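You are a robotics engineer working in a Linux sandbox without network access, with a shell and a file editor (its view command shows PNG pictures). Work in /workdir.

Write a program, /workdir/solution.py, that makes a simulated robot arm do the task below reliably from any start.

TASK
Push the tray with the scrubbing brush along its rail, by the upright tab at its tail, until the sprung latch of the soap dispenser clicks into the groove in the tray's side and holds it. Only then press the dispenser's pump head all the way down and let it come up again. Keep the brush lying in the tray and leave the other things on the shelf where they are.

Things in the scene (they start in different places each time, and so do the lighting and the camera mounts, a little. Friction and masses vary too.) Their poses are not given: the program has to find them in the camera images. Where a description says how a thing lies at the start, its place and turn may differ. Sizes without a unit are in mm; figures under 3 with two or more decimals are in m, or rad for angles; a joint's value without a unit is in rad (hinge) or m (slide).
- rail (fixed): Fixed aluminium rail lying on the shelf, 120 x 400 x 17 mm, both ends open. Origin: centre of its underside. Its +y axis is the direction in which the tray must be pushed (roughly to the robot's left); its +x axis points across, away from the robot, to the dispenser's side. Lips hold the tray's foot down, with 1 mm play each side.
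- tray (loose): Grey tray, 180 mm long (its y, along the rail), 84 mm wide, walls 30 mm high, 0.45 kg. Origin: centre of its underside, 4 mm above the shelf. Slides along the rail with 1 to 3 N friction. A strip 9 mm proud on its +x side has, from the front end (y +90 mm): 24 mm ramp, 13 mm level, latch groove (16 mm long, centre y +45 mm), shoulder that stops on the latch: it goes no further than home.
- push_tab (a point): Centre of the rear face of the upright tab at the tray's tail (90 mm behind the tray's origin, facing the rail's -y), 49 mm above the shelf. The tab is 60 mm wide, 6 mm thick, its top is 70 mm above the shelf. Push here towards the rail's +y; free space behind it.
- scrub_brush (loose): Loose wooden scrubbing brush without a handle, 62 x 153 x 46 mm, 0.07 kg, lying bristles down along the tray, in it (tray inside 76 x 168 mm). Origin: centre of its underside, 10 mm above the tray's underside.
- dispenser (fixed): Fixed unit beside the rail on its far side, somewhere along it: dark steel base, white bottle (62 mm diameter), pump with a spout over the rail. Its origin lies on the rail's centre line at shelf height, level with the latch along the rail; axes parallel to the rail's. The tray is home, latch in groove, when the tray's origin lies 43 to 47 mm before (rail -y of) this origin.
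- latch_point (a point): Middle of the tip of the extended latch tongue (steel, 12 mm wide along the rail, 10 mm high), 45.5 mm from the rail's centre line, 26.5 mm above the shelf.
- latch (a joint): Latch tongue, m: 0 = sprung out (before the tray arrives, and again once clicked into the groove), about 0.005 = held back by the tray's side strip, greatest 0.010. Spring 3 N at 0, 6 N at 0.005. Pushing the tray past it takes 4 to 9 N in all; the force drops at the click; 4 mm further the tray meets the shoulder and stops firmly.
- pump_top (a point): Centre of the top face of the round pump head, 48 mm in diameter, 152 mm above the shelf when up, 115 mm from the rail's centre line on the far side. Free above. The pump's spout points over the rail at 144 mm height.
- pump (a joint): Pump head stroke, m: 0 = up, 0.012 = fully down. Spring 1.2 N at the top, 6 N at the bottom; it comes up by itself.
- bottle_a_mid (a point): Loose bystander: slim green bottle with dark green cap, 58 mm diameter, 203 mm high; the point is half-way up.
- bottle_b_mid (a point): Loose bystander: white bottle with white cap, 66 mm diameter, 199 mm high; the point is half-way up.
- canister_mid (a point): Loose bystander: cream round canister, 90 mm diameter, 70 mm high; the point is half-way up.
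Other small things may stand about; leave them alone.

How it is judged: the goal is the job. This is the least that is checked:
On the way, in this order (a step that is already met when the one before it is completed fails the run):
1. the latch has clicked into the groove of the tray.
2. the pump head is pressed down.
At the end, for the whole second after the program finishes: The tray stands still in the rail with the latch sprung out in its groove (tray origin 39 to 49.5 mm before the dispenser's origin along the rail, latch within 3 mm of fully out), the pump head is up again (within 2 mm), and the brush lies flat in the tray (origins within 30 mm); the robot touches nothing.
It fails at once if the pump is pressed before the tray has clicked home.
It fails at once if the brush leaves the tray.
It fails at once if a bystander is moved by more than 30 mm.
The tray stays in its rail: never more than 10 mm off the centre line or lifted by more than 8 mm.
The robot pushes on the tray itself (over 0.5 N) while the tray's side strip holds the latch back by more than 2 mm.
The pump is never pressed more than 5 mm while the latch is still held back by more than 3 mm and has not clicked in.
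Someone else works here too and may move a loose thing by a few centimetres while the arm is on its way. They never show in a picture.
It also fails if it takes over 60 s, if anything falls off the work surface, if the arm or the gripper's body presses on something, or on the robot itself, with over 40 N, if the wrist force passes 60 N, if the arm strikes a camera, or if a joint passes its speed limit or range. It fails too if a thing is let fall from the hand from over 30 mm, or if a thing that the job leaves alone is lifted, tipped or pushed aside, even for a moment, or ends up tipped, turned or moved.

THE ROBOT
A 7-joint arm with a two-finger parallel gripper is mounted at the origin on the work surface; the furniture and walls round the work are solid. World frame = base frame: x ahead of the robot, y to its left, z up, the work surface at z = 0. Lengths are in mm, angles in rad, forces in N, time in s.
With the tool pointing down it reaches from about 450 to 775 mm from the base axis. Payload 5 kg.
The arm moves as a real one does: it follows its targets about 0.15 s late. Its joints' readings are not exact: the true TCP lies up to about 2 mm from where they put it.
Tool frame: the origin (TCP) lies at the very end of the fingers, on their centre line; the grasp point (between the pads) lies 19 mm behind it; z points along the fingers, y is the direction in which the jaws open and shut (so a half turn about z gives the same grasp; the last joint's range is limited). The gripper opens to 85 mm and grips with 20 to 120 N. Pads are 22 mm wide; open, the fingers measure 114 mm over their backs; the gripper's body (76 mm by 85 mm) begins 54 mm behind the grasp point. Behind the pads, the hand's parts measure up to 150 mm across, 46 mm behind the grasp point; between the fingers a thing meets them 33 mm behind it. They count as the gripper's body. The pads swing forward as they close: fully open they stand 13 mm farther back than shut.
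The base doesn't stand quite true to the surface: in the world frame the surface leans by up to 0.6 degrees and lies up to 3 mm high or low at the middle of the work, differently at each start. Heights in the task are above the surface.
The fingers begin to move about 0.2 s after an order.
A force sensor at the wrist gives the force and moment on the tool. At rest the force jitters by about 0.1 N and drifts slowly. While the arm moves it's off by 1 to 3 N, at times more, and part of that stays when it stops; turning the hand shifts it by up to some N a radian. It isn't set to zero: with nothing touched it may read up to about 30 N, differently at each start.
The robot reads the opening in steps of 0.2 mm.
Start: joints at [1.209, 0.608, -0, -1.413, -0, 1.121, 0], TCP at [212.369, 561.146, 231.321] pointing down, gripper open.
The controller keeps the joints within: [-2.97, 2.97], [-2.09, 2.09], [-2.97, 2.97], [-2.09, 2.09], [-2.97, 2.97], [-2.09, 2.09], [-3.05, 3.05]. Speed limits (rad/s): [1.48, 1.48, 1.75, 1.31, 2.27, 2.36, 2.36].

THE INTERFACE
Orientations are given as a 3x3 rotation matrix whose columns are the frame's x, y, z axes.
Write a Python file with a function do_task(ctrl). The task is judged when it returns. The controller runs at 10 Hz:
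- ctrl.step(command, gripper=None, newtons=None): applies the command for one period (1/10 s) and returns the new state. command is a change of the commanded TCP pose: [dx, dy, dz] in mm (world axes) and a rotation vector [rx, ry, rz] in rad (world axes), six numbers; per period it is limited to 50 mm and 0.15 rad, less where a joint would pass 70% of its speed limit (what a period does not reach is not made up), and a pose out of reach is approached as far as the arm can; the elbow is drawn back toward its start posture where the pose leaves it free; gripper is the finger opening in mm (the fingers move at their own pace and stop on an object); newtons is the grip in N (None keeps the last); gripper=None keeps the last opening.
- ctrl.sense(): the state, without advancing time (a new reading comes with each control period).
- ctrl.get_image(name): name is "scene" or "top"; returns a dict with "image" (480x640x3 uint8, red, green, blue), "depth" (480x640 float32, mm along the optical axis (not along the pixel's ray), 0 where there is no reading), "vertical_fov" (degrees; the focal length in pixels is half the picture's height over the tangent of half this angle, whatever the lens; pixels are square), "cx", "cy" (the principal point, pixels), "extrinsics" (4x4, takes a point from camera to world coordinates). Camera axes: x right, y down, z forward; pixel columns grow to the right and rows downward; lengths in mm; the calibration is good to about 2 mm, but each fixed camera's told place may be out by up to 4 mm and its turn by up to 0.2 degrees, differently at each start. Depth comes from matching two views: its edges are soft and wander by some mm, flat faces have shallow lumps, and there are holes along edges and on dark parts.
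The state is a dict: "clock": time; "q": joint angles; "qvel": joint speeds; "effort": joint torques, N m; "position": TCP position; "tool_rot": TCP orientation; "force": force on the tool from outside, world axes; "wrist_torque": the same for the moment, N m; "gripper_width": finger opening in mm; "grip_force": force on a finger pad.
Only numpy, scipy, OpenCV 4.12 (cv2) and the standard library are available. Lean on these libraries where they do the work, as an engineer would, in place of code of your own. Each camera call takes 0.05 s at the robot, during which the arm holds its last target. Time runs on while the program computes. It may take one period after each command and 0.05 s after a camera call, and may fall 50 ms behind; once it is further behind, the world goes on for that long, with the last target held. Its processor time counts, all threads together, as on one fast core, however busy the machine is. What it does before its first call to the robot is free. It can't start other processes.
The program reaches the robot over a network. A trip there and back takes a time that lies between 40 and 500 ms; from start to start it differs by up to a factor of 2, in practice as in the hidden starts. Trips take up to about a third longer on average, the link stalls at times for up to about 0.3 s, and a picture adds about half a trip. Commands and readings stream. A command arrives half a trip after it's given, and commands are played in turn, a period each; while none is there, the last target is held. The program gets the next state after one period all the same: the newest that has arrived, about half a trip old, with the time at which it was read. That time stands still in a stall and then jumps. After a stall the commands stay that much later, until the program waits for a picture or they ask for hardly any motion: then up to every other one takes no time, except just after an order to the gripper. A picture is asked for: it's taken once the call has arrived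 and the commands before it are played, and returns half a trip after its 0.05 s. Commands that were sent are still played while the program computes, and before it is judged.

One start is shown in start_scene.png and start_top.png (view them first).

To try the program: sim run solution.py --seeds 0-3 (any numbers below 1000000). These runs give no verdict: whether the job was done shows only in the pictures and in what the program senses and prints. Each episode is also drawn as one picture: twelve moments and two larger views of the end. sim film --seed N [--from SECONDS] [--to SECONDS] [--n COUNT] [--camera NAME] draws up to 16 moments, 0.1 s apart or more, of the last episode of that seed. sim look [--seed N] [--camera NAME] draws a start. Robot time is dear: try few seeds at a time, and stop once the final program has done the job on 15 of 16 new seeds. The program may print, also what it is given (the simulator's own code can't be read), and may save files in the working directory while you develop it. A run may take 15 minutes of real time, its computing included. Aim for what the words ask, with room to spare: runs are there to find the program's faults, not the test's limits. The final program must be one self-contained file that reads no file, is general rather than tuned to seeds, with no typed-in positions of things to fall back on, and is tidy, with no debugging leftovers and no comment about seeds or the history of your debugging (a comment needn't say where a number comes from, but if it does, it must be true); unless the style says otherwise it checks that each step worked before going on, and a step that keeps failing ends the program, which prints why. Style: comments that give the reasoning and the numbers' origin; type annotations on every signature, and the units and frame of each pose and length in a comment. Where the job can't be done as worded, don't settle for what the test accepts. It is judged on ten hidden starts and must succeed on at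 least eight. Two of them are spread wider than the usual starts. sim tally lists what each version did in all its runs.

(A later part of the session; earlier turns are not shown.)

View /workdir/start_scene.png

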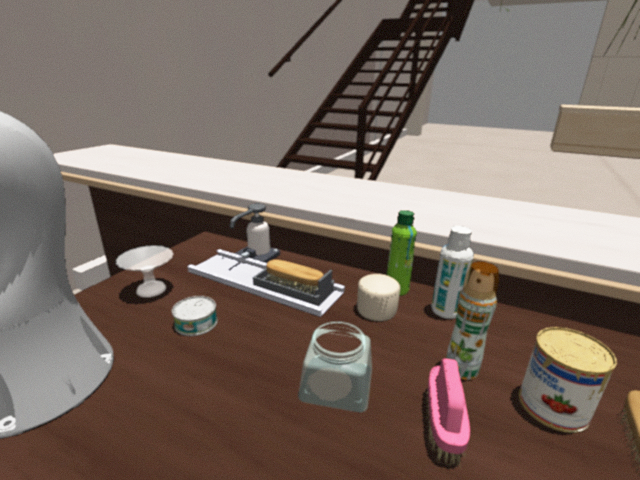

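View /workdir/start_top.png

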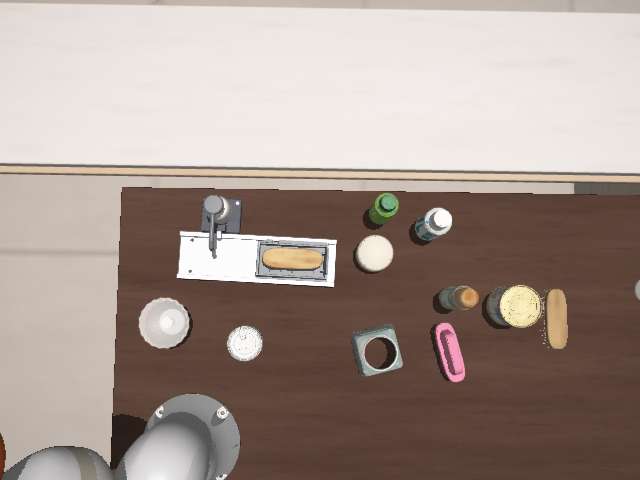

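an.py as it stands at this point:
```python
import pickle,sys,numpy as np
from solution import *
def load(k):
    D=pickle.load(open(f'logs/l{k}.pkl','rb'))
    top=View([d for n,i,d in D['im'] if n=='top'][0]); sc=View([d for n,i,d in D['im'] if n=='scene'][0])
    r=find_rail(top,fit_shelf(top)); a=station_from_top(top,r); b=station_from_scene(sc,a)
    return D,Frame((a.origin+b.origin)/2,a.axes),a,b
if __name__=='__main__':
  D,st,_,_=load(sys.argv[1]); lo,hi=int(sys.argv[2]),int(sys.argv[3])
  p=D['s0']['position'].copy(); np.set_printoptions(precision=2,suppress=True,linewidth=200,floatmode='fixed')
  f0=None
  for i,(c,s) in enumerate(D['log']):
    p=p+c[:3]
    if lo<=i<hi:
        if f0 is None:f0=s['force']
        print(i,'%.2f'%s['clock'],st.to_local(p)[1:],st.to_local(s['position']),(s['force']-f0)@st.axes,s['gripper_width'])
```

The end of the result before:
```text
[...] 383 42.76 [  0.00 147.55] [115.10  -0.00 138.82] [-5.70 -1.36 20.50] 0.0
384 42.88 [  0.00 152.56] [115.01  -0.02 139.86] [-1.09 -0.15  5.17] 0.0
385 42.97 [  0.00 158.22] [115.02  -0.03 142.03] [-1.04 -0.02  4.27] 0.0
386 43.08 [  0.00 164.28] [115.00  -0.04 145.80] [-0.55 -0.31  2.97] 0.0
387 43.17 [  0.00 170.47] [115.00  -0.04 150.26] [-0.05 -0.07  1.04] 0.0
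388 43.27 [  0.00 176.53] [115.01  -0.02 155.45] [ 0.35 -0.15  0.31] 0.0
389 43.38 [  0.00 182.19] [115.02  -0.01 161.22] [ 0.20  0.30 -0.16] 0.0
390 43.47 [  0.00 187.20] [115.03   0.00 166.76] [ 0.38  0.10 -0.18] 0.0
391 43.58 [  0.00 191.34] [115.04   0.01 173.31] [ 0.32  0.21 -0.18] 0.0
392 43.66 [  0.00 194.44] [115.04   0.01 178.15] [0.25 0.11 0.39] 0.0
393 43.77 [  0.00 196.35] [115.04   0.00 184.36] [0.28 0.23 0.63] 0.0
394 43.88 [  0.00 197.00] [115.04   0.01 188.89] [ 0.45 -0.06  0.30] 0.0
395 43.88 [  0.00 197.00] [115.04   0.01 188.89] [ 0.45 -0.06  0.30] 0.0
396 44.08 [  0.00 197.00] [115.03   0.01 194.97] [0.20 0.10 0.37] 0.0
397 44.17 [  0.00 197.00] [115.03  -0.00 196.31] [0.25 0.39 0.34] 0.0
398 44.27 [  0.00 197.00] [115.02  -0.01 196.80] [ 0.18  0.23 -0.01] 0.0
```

```bash
cd /workdir; cat > v5.py <<'E'
from an import *
rows=[]
for k in (0,1):
    D,st,a,b=load(k)
    rows.append(np.hstack([D['im'][i][2]['image'][...,::-1] for i in (2,5,7)]))
    n,i,d=D['im'][5]; p=b.to_local(View(d).points)-st.to_local(D['log'][i-1][1]['position'])
    p=p[(np.abs(p[:,0])<100)&(np.abs(p[:,1])<100)]
    for z in range(0,260,10):
        q=p[(p[:,2]>z)&(p[:,2]<z+10)]
        if len(q)>3: print(z,len(q),np.percentile(q[:,0],[2,98]).round(),np.percentile(q[:,1],[2,98]).round())
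    print([ (n,i, D['log'][min(i,len(D['log'])-1)][1]['clock']) for n,i,d in D['im']])
    print(np.abs([s['q'] for c,s in D['log']]).max(0))
cv2.imwrite('o.png',np.vstack(rows))
E
python3 v5.py; python3 an.py 0 135 225 | cut -c1-90
```

View /workdir/o.png

```text
0 16 [-9. 43.] [-10.   8.]
10 39 [-12.  33.] [-11.  28.]
20 42 [-13.  25.] [-13.  24.]
30 34 [-16.  16.] [-13.  35.]
40 39 [-28.  48.] [-15.   8.]
50 80 [-38.  59.] [-16.  20.]
60 76 [-46.  35.] [-18.  13.]
70 75 [-55.  37.] [-19.   7.]
80 91 [-61.  32.] [-19.   6.]
90 121 [-59.  13.] [-21.  29.]
100 138 [-44.  24.] [-20.  12.]
110 80 [-39.   8.] [-16.   9.]
120 67 [-38. -15.] [-25.   6.]
130 110 [-37. -13.] [-37.  22.]
140 152 [-38.  -7.] [-39.  25.]
150 173 [-37.  -1.] [-40.  25.]
160 148 [-36.  -1.] [-38.  22.]
170 166 [-34.   7.] [-36.  36.]
180 127 [-44.  10.] [-42.  29.]
190 211 [-47.  -1.] [-49.  33.]
200 241 [-49.  -3.] [-52.  30.]
210 266 [-51.  -1.] [-53.  37.]
220 269 [-52.  -2.] [-53.  37.]
230 294 [-54.  -2.] [-55.  39.]
240 260 [-55. -17.] [-56.  40.]
250 275 [-71. -32.] [-72.  43.]
[('top', 0, 1.6583), ('scene', 0, 1.6583), ('top', 52, 7.375), ('scene', 52, 7.375), ('top', 78, 10.45), ('scene', 78, 10.45), ('top', 251, 28.35), ('scene', 251, 28.35), ('top', 385, 41.65), ('scene', 385, 41.65)]
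[1.20900312 0.82293137 0.45522289 1.86971972 0.18365236 1.18222559
 1.46045566]
0 24 [-11.  90.] [-11.  52.]
10 48 [-13.  20.] [-14.  50.]
20 52 [-13.  42.] [-16.  16.]
30 48 [-15.  20.] [-15.  22.]
40 64 [-25.  24.] [-15.  11.]
50 128 [-35.  81.] [-15.  13.]
60 140 [-45.  53.] [-18.   6.]
70 168 [-54.  57.] [-19.   3.]
80 199 [-60.  64.] [-19.   7.]
90 197 [-59.  51.] [-22.   7.]
100 183 [-43.  35.] [-21.   3.]
110 127 [-38.  26.] [-19.   6.]
120 99 [-39.  10.] [-34.   4.]
130 156 [-38.  49.] [-39.   6.]
140 187 [-37.  16.] [-40.  17.]
150 181 [-37.  11.] [-40.  11.]
160 209 [-36.   8.] [-40.  24.]
170 183 [-34.  16.] [-39.  13.]
180 154 [-46.  33.] [-46.   8.]
190 224 [-48.  15.] [-49.  10.]
200 251 [-50.  12.] [-53.  12.]
210 278 [-52.  18.] [-54.  15.]
220 302 [-52.  18.] [-54.  20.]
230 297 [-54.  17.] [-55.  17.]
240 265 [-57.  18.] [-67.  13.]
250 270 [-61.  -5.] [-80.  12.]
[('top', 0, 2.4833), ('scene', 0, 2.4833), ('top', 56, 8.6833), ('scene', 56, 8.6833), ('top', 82, 11.8917), ('scene', 82, 11.8917), ('top', 265, 30.975), ('scene', 265, 30.975), ('top', 399, 44.275), ('scene', 399, 44.275)]
[1.20901142 0.6790837  0.47430292 2.02047174 0.22171207 1.18211158
 1.81038801]
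135 16.15 [-157.80   40.00] [  -0.05 -159.27   40.00] [0.00 0.00 0.00] 0.0
136 16.26 [-157.60   40.00] [  -0.06 -158.60   40.00] [-0.03 -0.05 -0.05] 0.0
137 16.36 [-157.40   40.00] [  -0.07 -158.27   40.00] [-0.06 -0.07 -0.18] 0.0
138 16.45 [-157.20   40.00] [  -0.07 -158.05   40.00] [ 0.00 -0.12 -0.11] 0.0
139 16.56 [-157.00   40.00] [  -0.07 -157.81   40.00] [-0.06 -0.11 -0.27] 0.0
140 16.65 [-156.80   40.00] [  -0.08 -157.64   39.99] [-0.04 -0.09 -0.12] 0.0
141 16.76 [-156.60   40.00] [  -0.07 -157.42   40.00] [-0.12 -0.11 -0.08] 0.0
142 16.86 [-156.40   40.00] [  -0.08 -157.22   39.99] [-0.07 -0.07 -0.18] 0.0
143 16.96 [-156.20   40.00] [  -0.07 -157.01   40.00] [-0.04 -0.16 -0.12] 0.0
144 17.05 [-156.00   40.00] [  -0.07 -156.84   40.00] [-0.10 -0.12 -0.10] 0.0
145 17.15 [-155.80   40.00] [  -0.07 -156.62   40.00] [ 0.02 -0.02 -0.13] 0.0
146 17.25 [-155.60   40.00] [  -0.06 -156.42   40.00] [-0.03 -0.03 -0.19] 0.0
147 17.35 [-155.40   40.00] [  -0.07 -156.23   40.00] [-0.05 -0.06 -0.35] 0.0
148 17.46 [-155.20   40.00] [  -0.06 -156.01   40.00] [ 0.01 -0.08 -0.18] 0.0
149 17.56 [-155.00   40.00] [  -0.07 -155.82   40.00] [-0.08 -0.05 -0.28] 0.0
150 17.66 [-154.80   40.00] [  -0.07 -155.61   39.99] [-0.12 -0.01 -0.31] 0.0
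151 17.76 [-154.60   40.00] [  -0.07 -155.42   40.00] [ 0.00  0.03 -0.26] 0.0
152 17.86 [-154.40   40.00] [  -0.06 -155.22   40.00] [ 0.11  0.09 -0.22] 0.0
153 17.96 [-154.20   40.00] [  -0.07 -155.01   40.00] [-0.02  0.08 -0.42] 0.0
154 18.06 [-154.00   40.00] [  -0.07 -154.82   40.00] [ 0.09  0.08 -0.27] 0.0
155 18.16 [-153.80   40.00] [  -0.07 -154.61   40.00] [-0.02 -0.07 -0.40] 0.0
156 18.26 [-153.60   40.00] [  -0.07 -154.41   40.00] [ 0.12 -0.01 -0.36] 0.0
157 18.36 [-153.40   40.00] [  -0.07 -154.21   40.00] [-0.03  0.01 -0.25] 0.0
158 18.45 [-153.20   40.00] [  -0.07 -154.02   39.99] [-0.16  0.08 -0.21] 0.0
159 18.56 [-153.00   40.00] [  -0.08 -153.81   40.00] [-0.14 -0.13 -0.31] 0.0
160 18.66 [-152.80   40.00] [  -0.08 -153.61   39.99] [-0.00 -0.04 -0.35] 0.0
161 18.74 [-152.60   40.00] [  -0.08 -153.44   39.99] [-0.07 -0.01 -0.33] 0.0
162 18.85 [-152.40   40.00] [  -0.08 -153.21   39.99] [ 0.11  0.04 -0.23] 0.0
163 18.96 [-152.20   40.00] [  -0.08 -153.00   39.99] [ 0.07 -0.15 -0.40] 0.0
164 19.04 [-152.00   40.00] [  -0.07 -152.85   39.99] [-0.04 -0.17 -0.42] 0.0
165 19.16 [-151.80   40.00] [  -0.08 -152.61   39.99] [-0.08 -0.18 -0.45] 0.0
166 19.26 [-151.60   40.00] [  -0.08 -152.41   39.99] [-0.02 -0.24 -0.39] 0.0
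167 19.36 [-151.40   40.00] [  -0.08 -152.21   39.99] [-0.00 -0.07 -0.53] 0.0
168 19.46 [-151.20   40.00] [  -0.09 -152.01   39.99] [ 0.11 -0.15 -0.46] 0.0
169 19.55 [-151.00   40.00] [  -0.08 -151.83   39.99] [ 0.04 -0.04 -0.55] 0.0
170 19.66 [-150.80   40.00] [  -0.08 -151.61   39.99] [-0.16 -0.15 -0.43] 0.0
171 19.75 [-150.60   40.00] [  -0.09 -151.43   39.99] [-0.10 -0.17 -0.53] 0.0
172 19.85 [-150.40   40.00] [  -0.09 -151.23   39.99] [-0.09 -0.10 -0.52] 0.0
173 19.95 [-150.20   40.00] [  -0.09 -151.02   39.99] [-0.08 -0.06 -0.54] 0.0
174 20.04 [-150.00   40.00] [  -0.08 -150.84   39.99] [-0.19 -0.09 -0.50] 0.0
175 20.16 [-149.80   40.00] [  -0.08 -150.60   39.99] [-0.12  0.06 -0.58] 0.0
176 20.25 [-149.60   40.00] [  -0.09 -150.41   39.98] [-0.02 -0.06 -0.56] 0.0
177 20.36 [-149.40   40.00] [  -0.10 -150.19   39.98] [-0.21  0.05 -0.67] 0.0
178 20.46 [-149.20   40.00] [  -0.09 -149.99   39.99] [ 0.00  0.02 -0.72] 0.0
179 20.56 [-149.00   40.00] [  -0.10 -149.79   39.98] [-0.15 -0.11 -0.70] 0.0
180 20.65 [-148.80   40.00] [  -0.09 -149.61   39.99] [-0.10 -0.15 -0.78] 0.0
181 20.76 [-148.60   40.00] [  -0.09 -149.40   39.98] [-0.15 -0.13 -0.60] 0.0
182 20.86 [-148.40   40.00] [  -0.09 -149.19   39.98] [-0.11 -0.24 -0.74] 0.0
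183 20.96 [-148.20   40.00] [  -0.08 -149.00   39.99] [-0.10  0.08 -0.74] 0.0
184 21.05 [-148.00   40.00] [  -0.09 -148.80   39.98] [-0.01  0.09 -0.68] 0.0
185 21.16 [-147.80   40.00] [  -0.09 -148.59   39.98] [-0.08 -0.16 -0.72] 0.0
186 21.26 [-147.60   40.00] [  -0.10 -148.39   39.98] [-0.03 -0.02 -0.80] 0.0
187 21.35 [-147.40   40.00] [  -0.10 -148.20   39.98] [-0.14 -0.03 -0.73] 0.0
188 21.46 [-147.20   40.00] [  -0.09 -147.99   39.98] [-0.16  0.01 -0.65] 0.0
189 21.56 [-147.00   40.00] [  -0.00 -147.62   40.01] [1.22 2.64 0.83] 0.0
190 21.66 [-146.80   40.00] [   0.01 -147.46   40.01] [1.12 2.25 0.36] 0.0
191 21.76 [-146.60   40.00] [   0.01 -147.28   40.01] [1.07 2.29 0.51] 0.0
192 21.85 [-146.40   40.00] [   0.00 -147.08   40.01] [1.14 2.22 0.52] 0.0
193 21.95 [-146.20   40.00] [   0.00 -146.88   40.00] [1.14 2.24 0.35] 0.0
194 22.06 [-146.00   40.00] [   0.00 -146.66   40.00] [1.03 2.24 0.36] 0.0
195 22.16 [-145.80   40.00] [   0.01 -146.46   40.01] [1.15 2.26 0.31] 0.0
196 22.26 [-145.60   40.00] [   0.00 -146.25   40.00] [1.23 2.33 0.31] 0.0
197 22.35 [-145.40   40.00] [  -0.00 -146.08   40.01] [1.09 2.18 0.48] 0.0
198 22.45 [-145.20   40.00] [  -0.00 -145.88   40.00] [1.13 2.23 0.27] 0.0
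199 22.56 [-145.00   40.00] [  -0.00 -145.66   40.00] [1.21 2.17 0.32] 0.0
200 22.66 [-144.80   40.00] [   0.01 -145.46   40.00] [1.10 2.26 0.38] 0.0
201 22.76 [-144.60   40.00] [   0.01 -145.26   40.01] [1.10 2.22 0.36] 0.0
202 22.85 [-144.40   40.00] [  -0.00 -145.07   40.00] [1.18 2.23 0.21] 0.0
203 22.96 [-144.20   40.00] [  -0.02 -144.86   39.99] [1.08 2.41 0.37] 0.0
204 23.06 [-144.00   40.00] [   0.00 -144.66   40.00] [1.05 2.42 0.22] 0.0
205 23.16 [-143.80   40.00] [   0.01 -144.46   40.01] [1.12 2.27 0.38] 0.0
206 23.26 [-143.60   40.00] [  -0.01 -144.26   40.00] [1.19 2.39 0.19] 0.0
207 23.35 [-143.40   40.00] [  -0.01 -144.08   40.00] [0.99 2.33 0.27] 0.0
208 23.46 [-143.20   40.00] [  -0.00 -143.86   40.00] [1.06 2.42 0.21] 0.0
209 23.56 [-143.00   40.00] [   0.00 -143.66   40.01] [1.04 2.45 0.17] 0.0
210 23.65 [-142.80   40.00] [  -0.01 -143.47   39.99] [0.91 2.24 0.07] 0.0
211 23.76 [-142.60   40.00] [  -0.03 -143.36   40.00] [ 0.26  0.20 -0.04] 0.0
212 23.86 [-142.40   40.00] [  -0.08 -143.26   40.00] [-0.55 -1.37 -0.09] 0.0
213 23.96 [-142.20   40.00] [  -0.13 -143.16   39.99] [-1.01 -2.90 -0.26] 0.0
214 24.06 [-142.00   40.00] [  -0.16 -143.05   40.01] [-1.62 -4.07 -0.26] 0.0
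215 24.16 [-141.80   40.00] [  -0.18 -142.92   40.00] [-1.97 -4.99 -0.33] 0.0
216 24.26 [-141.60   40.00] [  -0.20 -142.77   40.01] [-2.12 -5.92 -0.37] 0.0
217 24.33 [-141.40   40.00] [  -0.21 -142.69   40.01] [-2.40 -6.82 -0.31] 0.0
218 24.46 [-141.20   40.00] [  -0.21 -142.60   40.03] [-3.08 -9.64  0.16] 0.0
219 24.56 [-141.20   40.00] [  -0.22 -142.57   40.05] [ -3.61 -11.62   0.42] 0.0
220 24.65 [-141.20   40.00] [  -0.23 -142.49   40.07] [ -4.08 -13.34   0.72] 0.0
221 24.76 [-141.20   40.00] [  -0.24 -142.46   40.08] [ -4.30 -14.39   0.94] 0.0
222 24.85 [-142.63   40.00] [  -0.23 -142.46   40.09] [ -4.22 -14.73   0.96] 0.0
223 24.96 [-146.38   40.00] [  -0.26 -142.50   40.09] [ -4.22 -14.24   0.85] 0.0
224 25.06 [-151.02   40.00] [  -0.26 -142.74   40.04] [-2.33 -5.55 -0.97] 0.0
```

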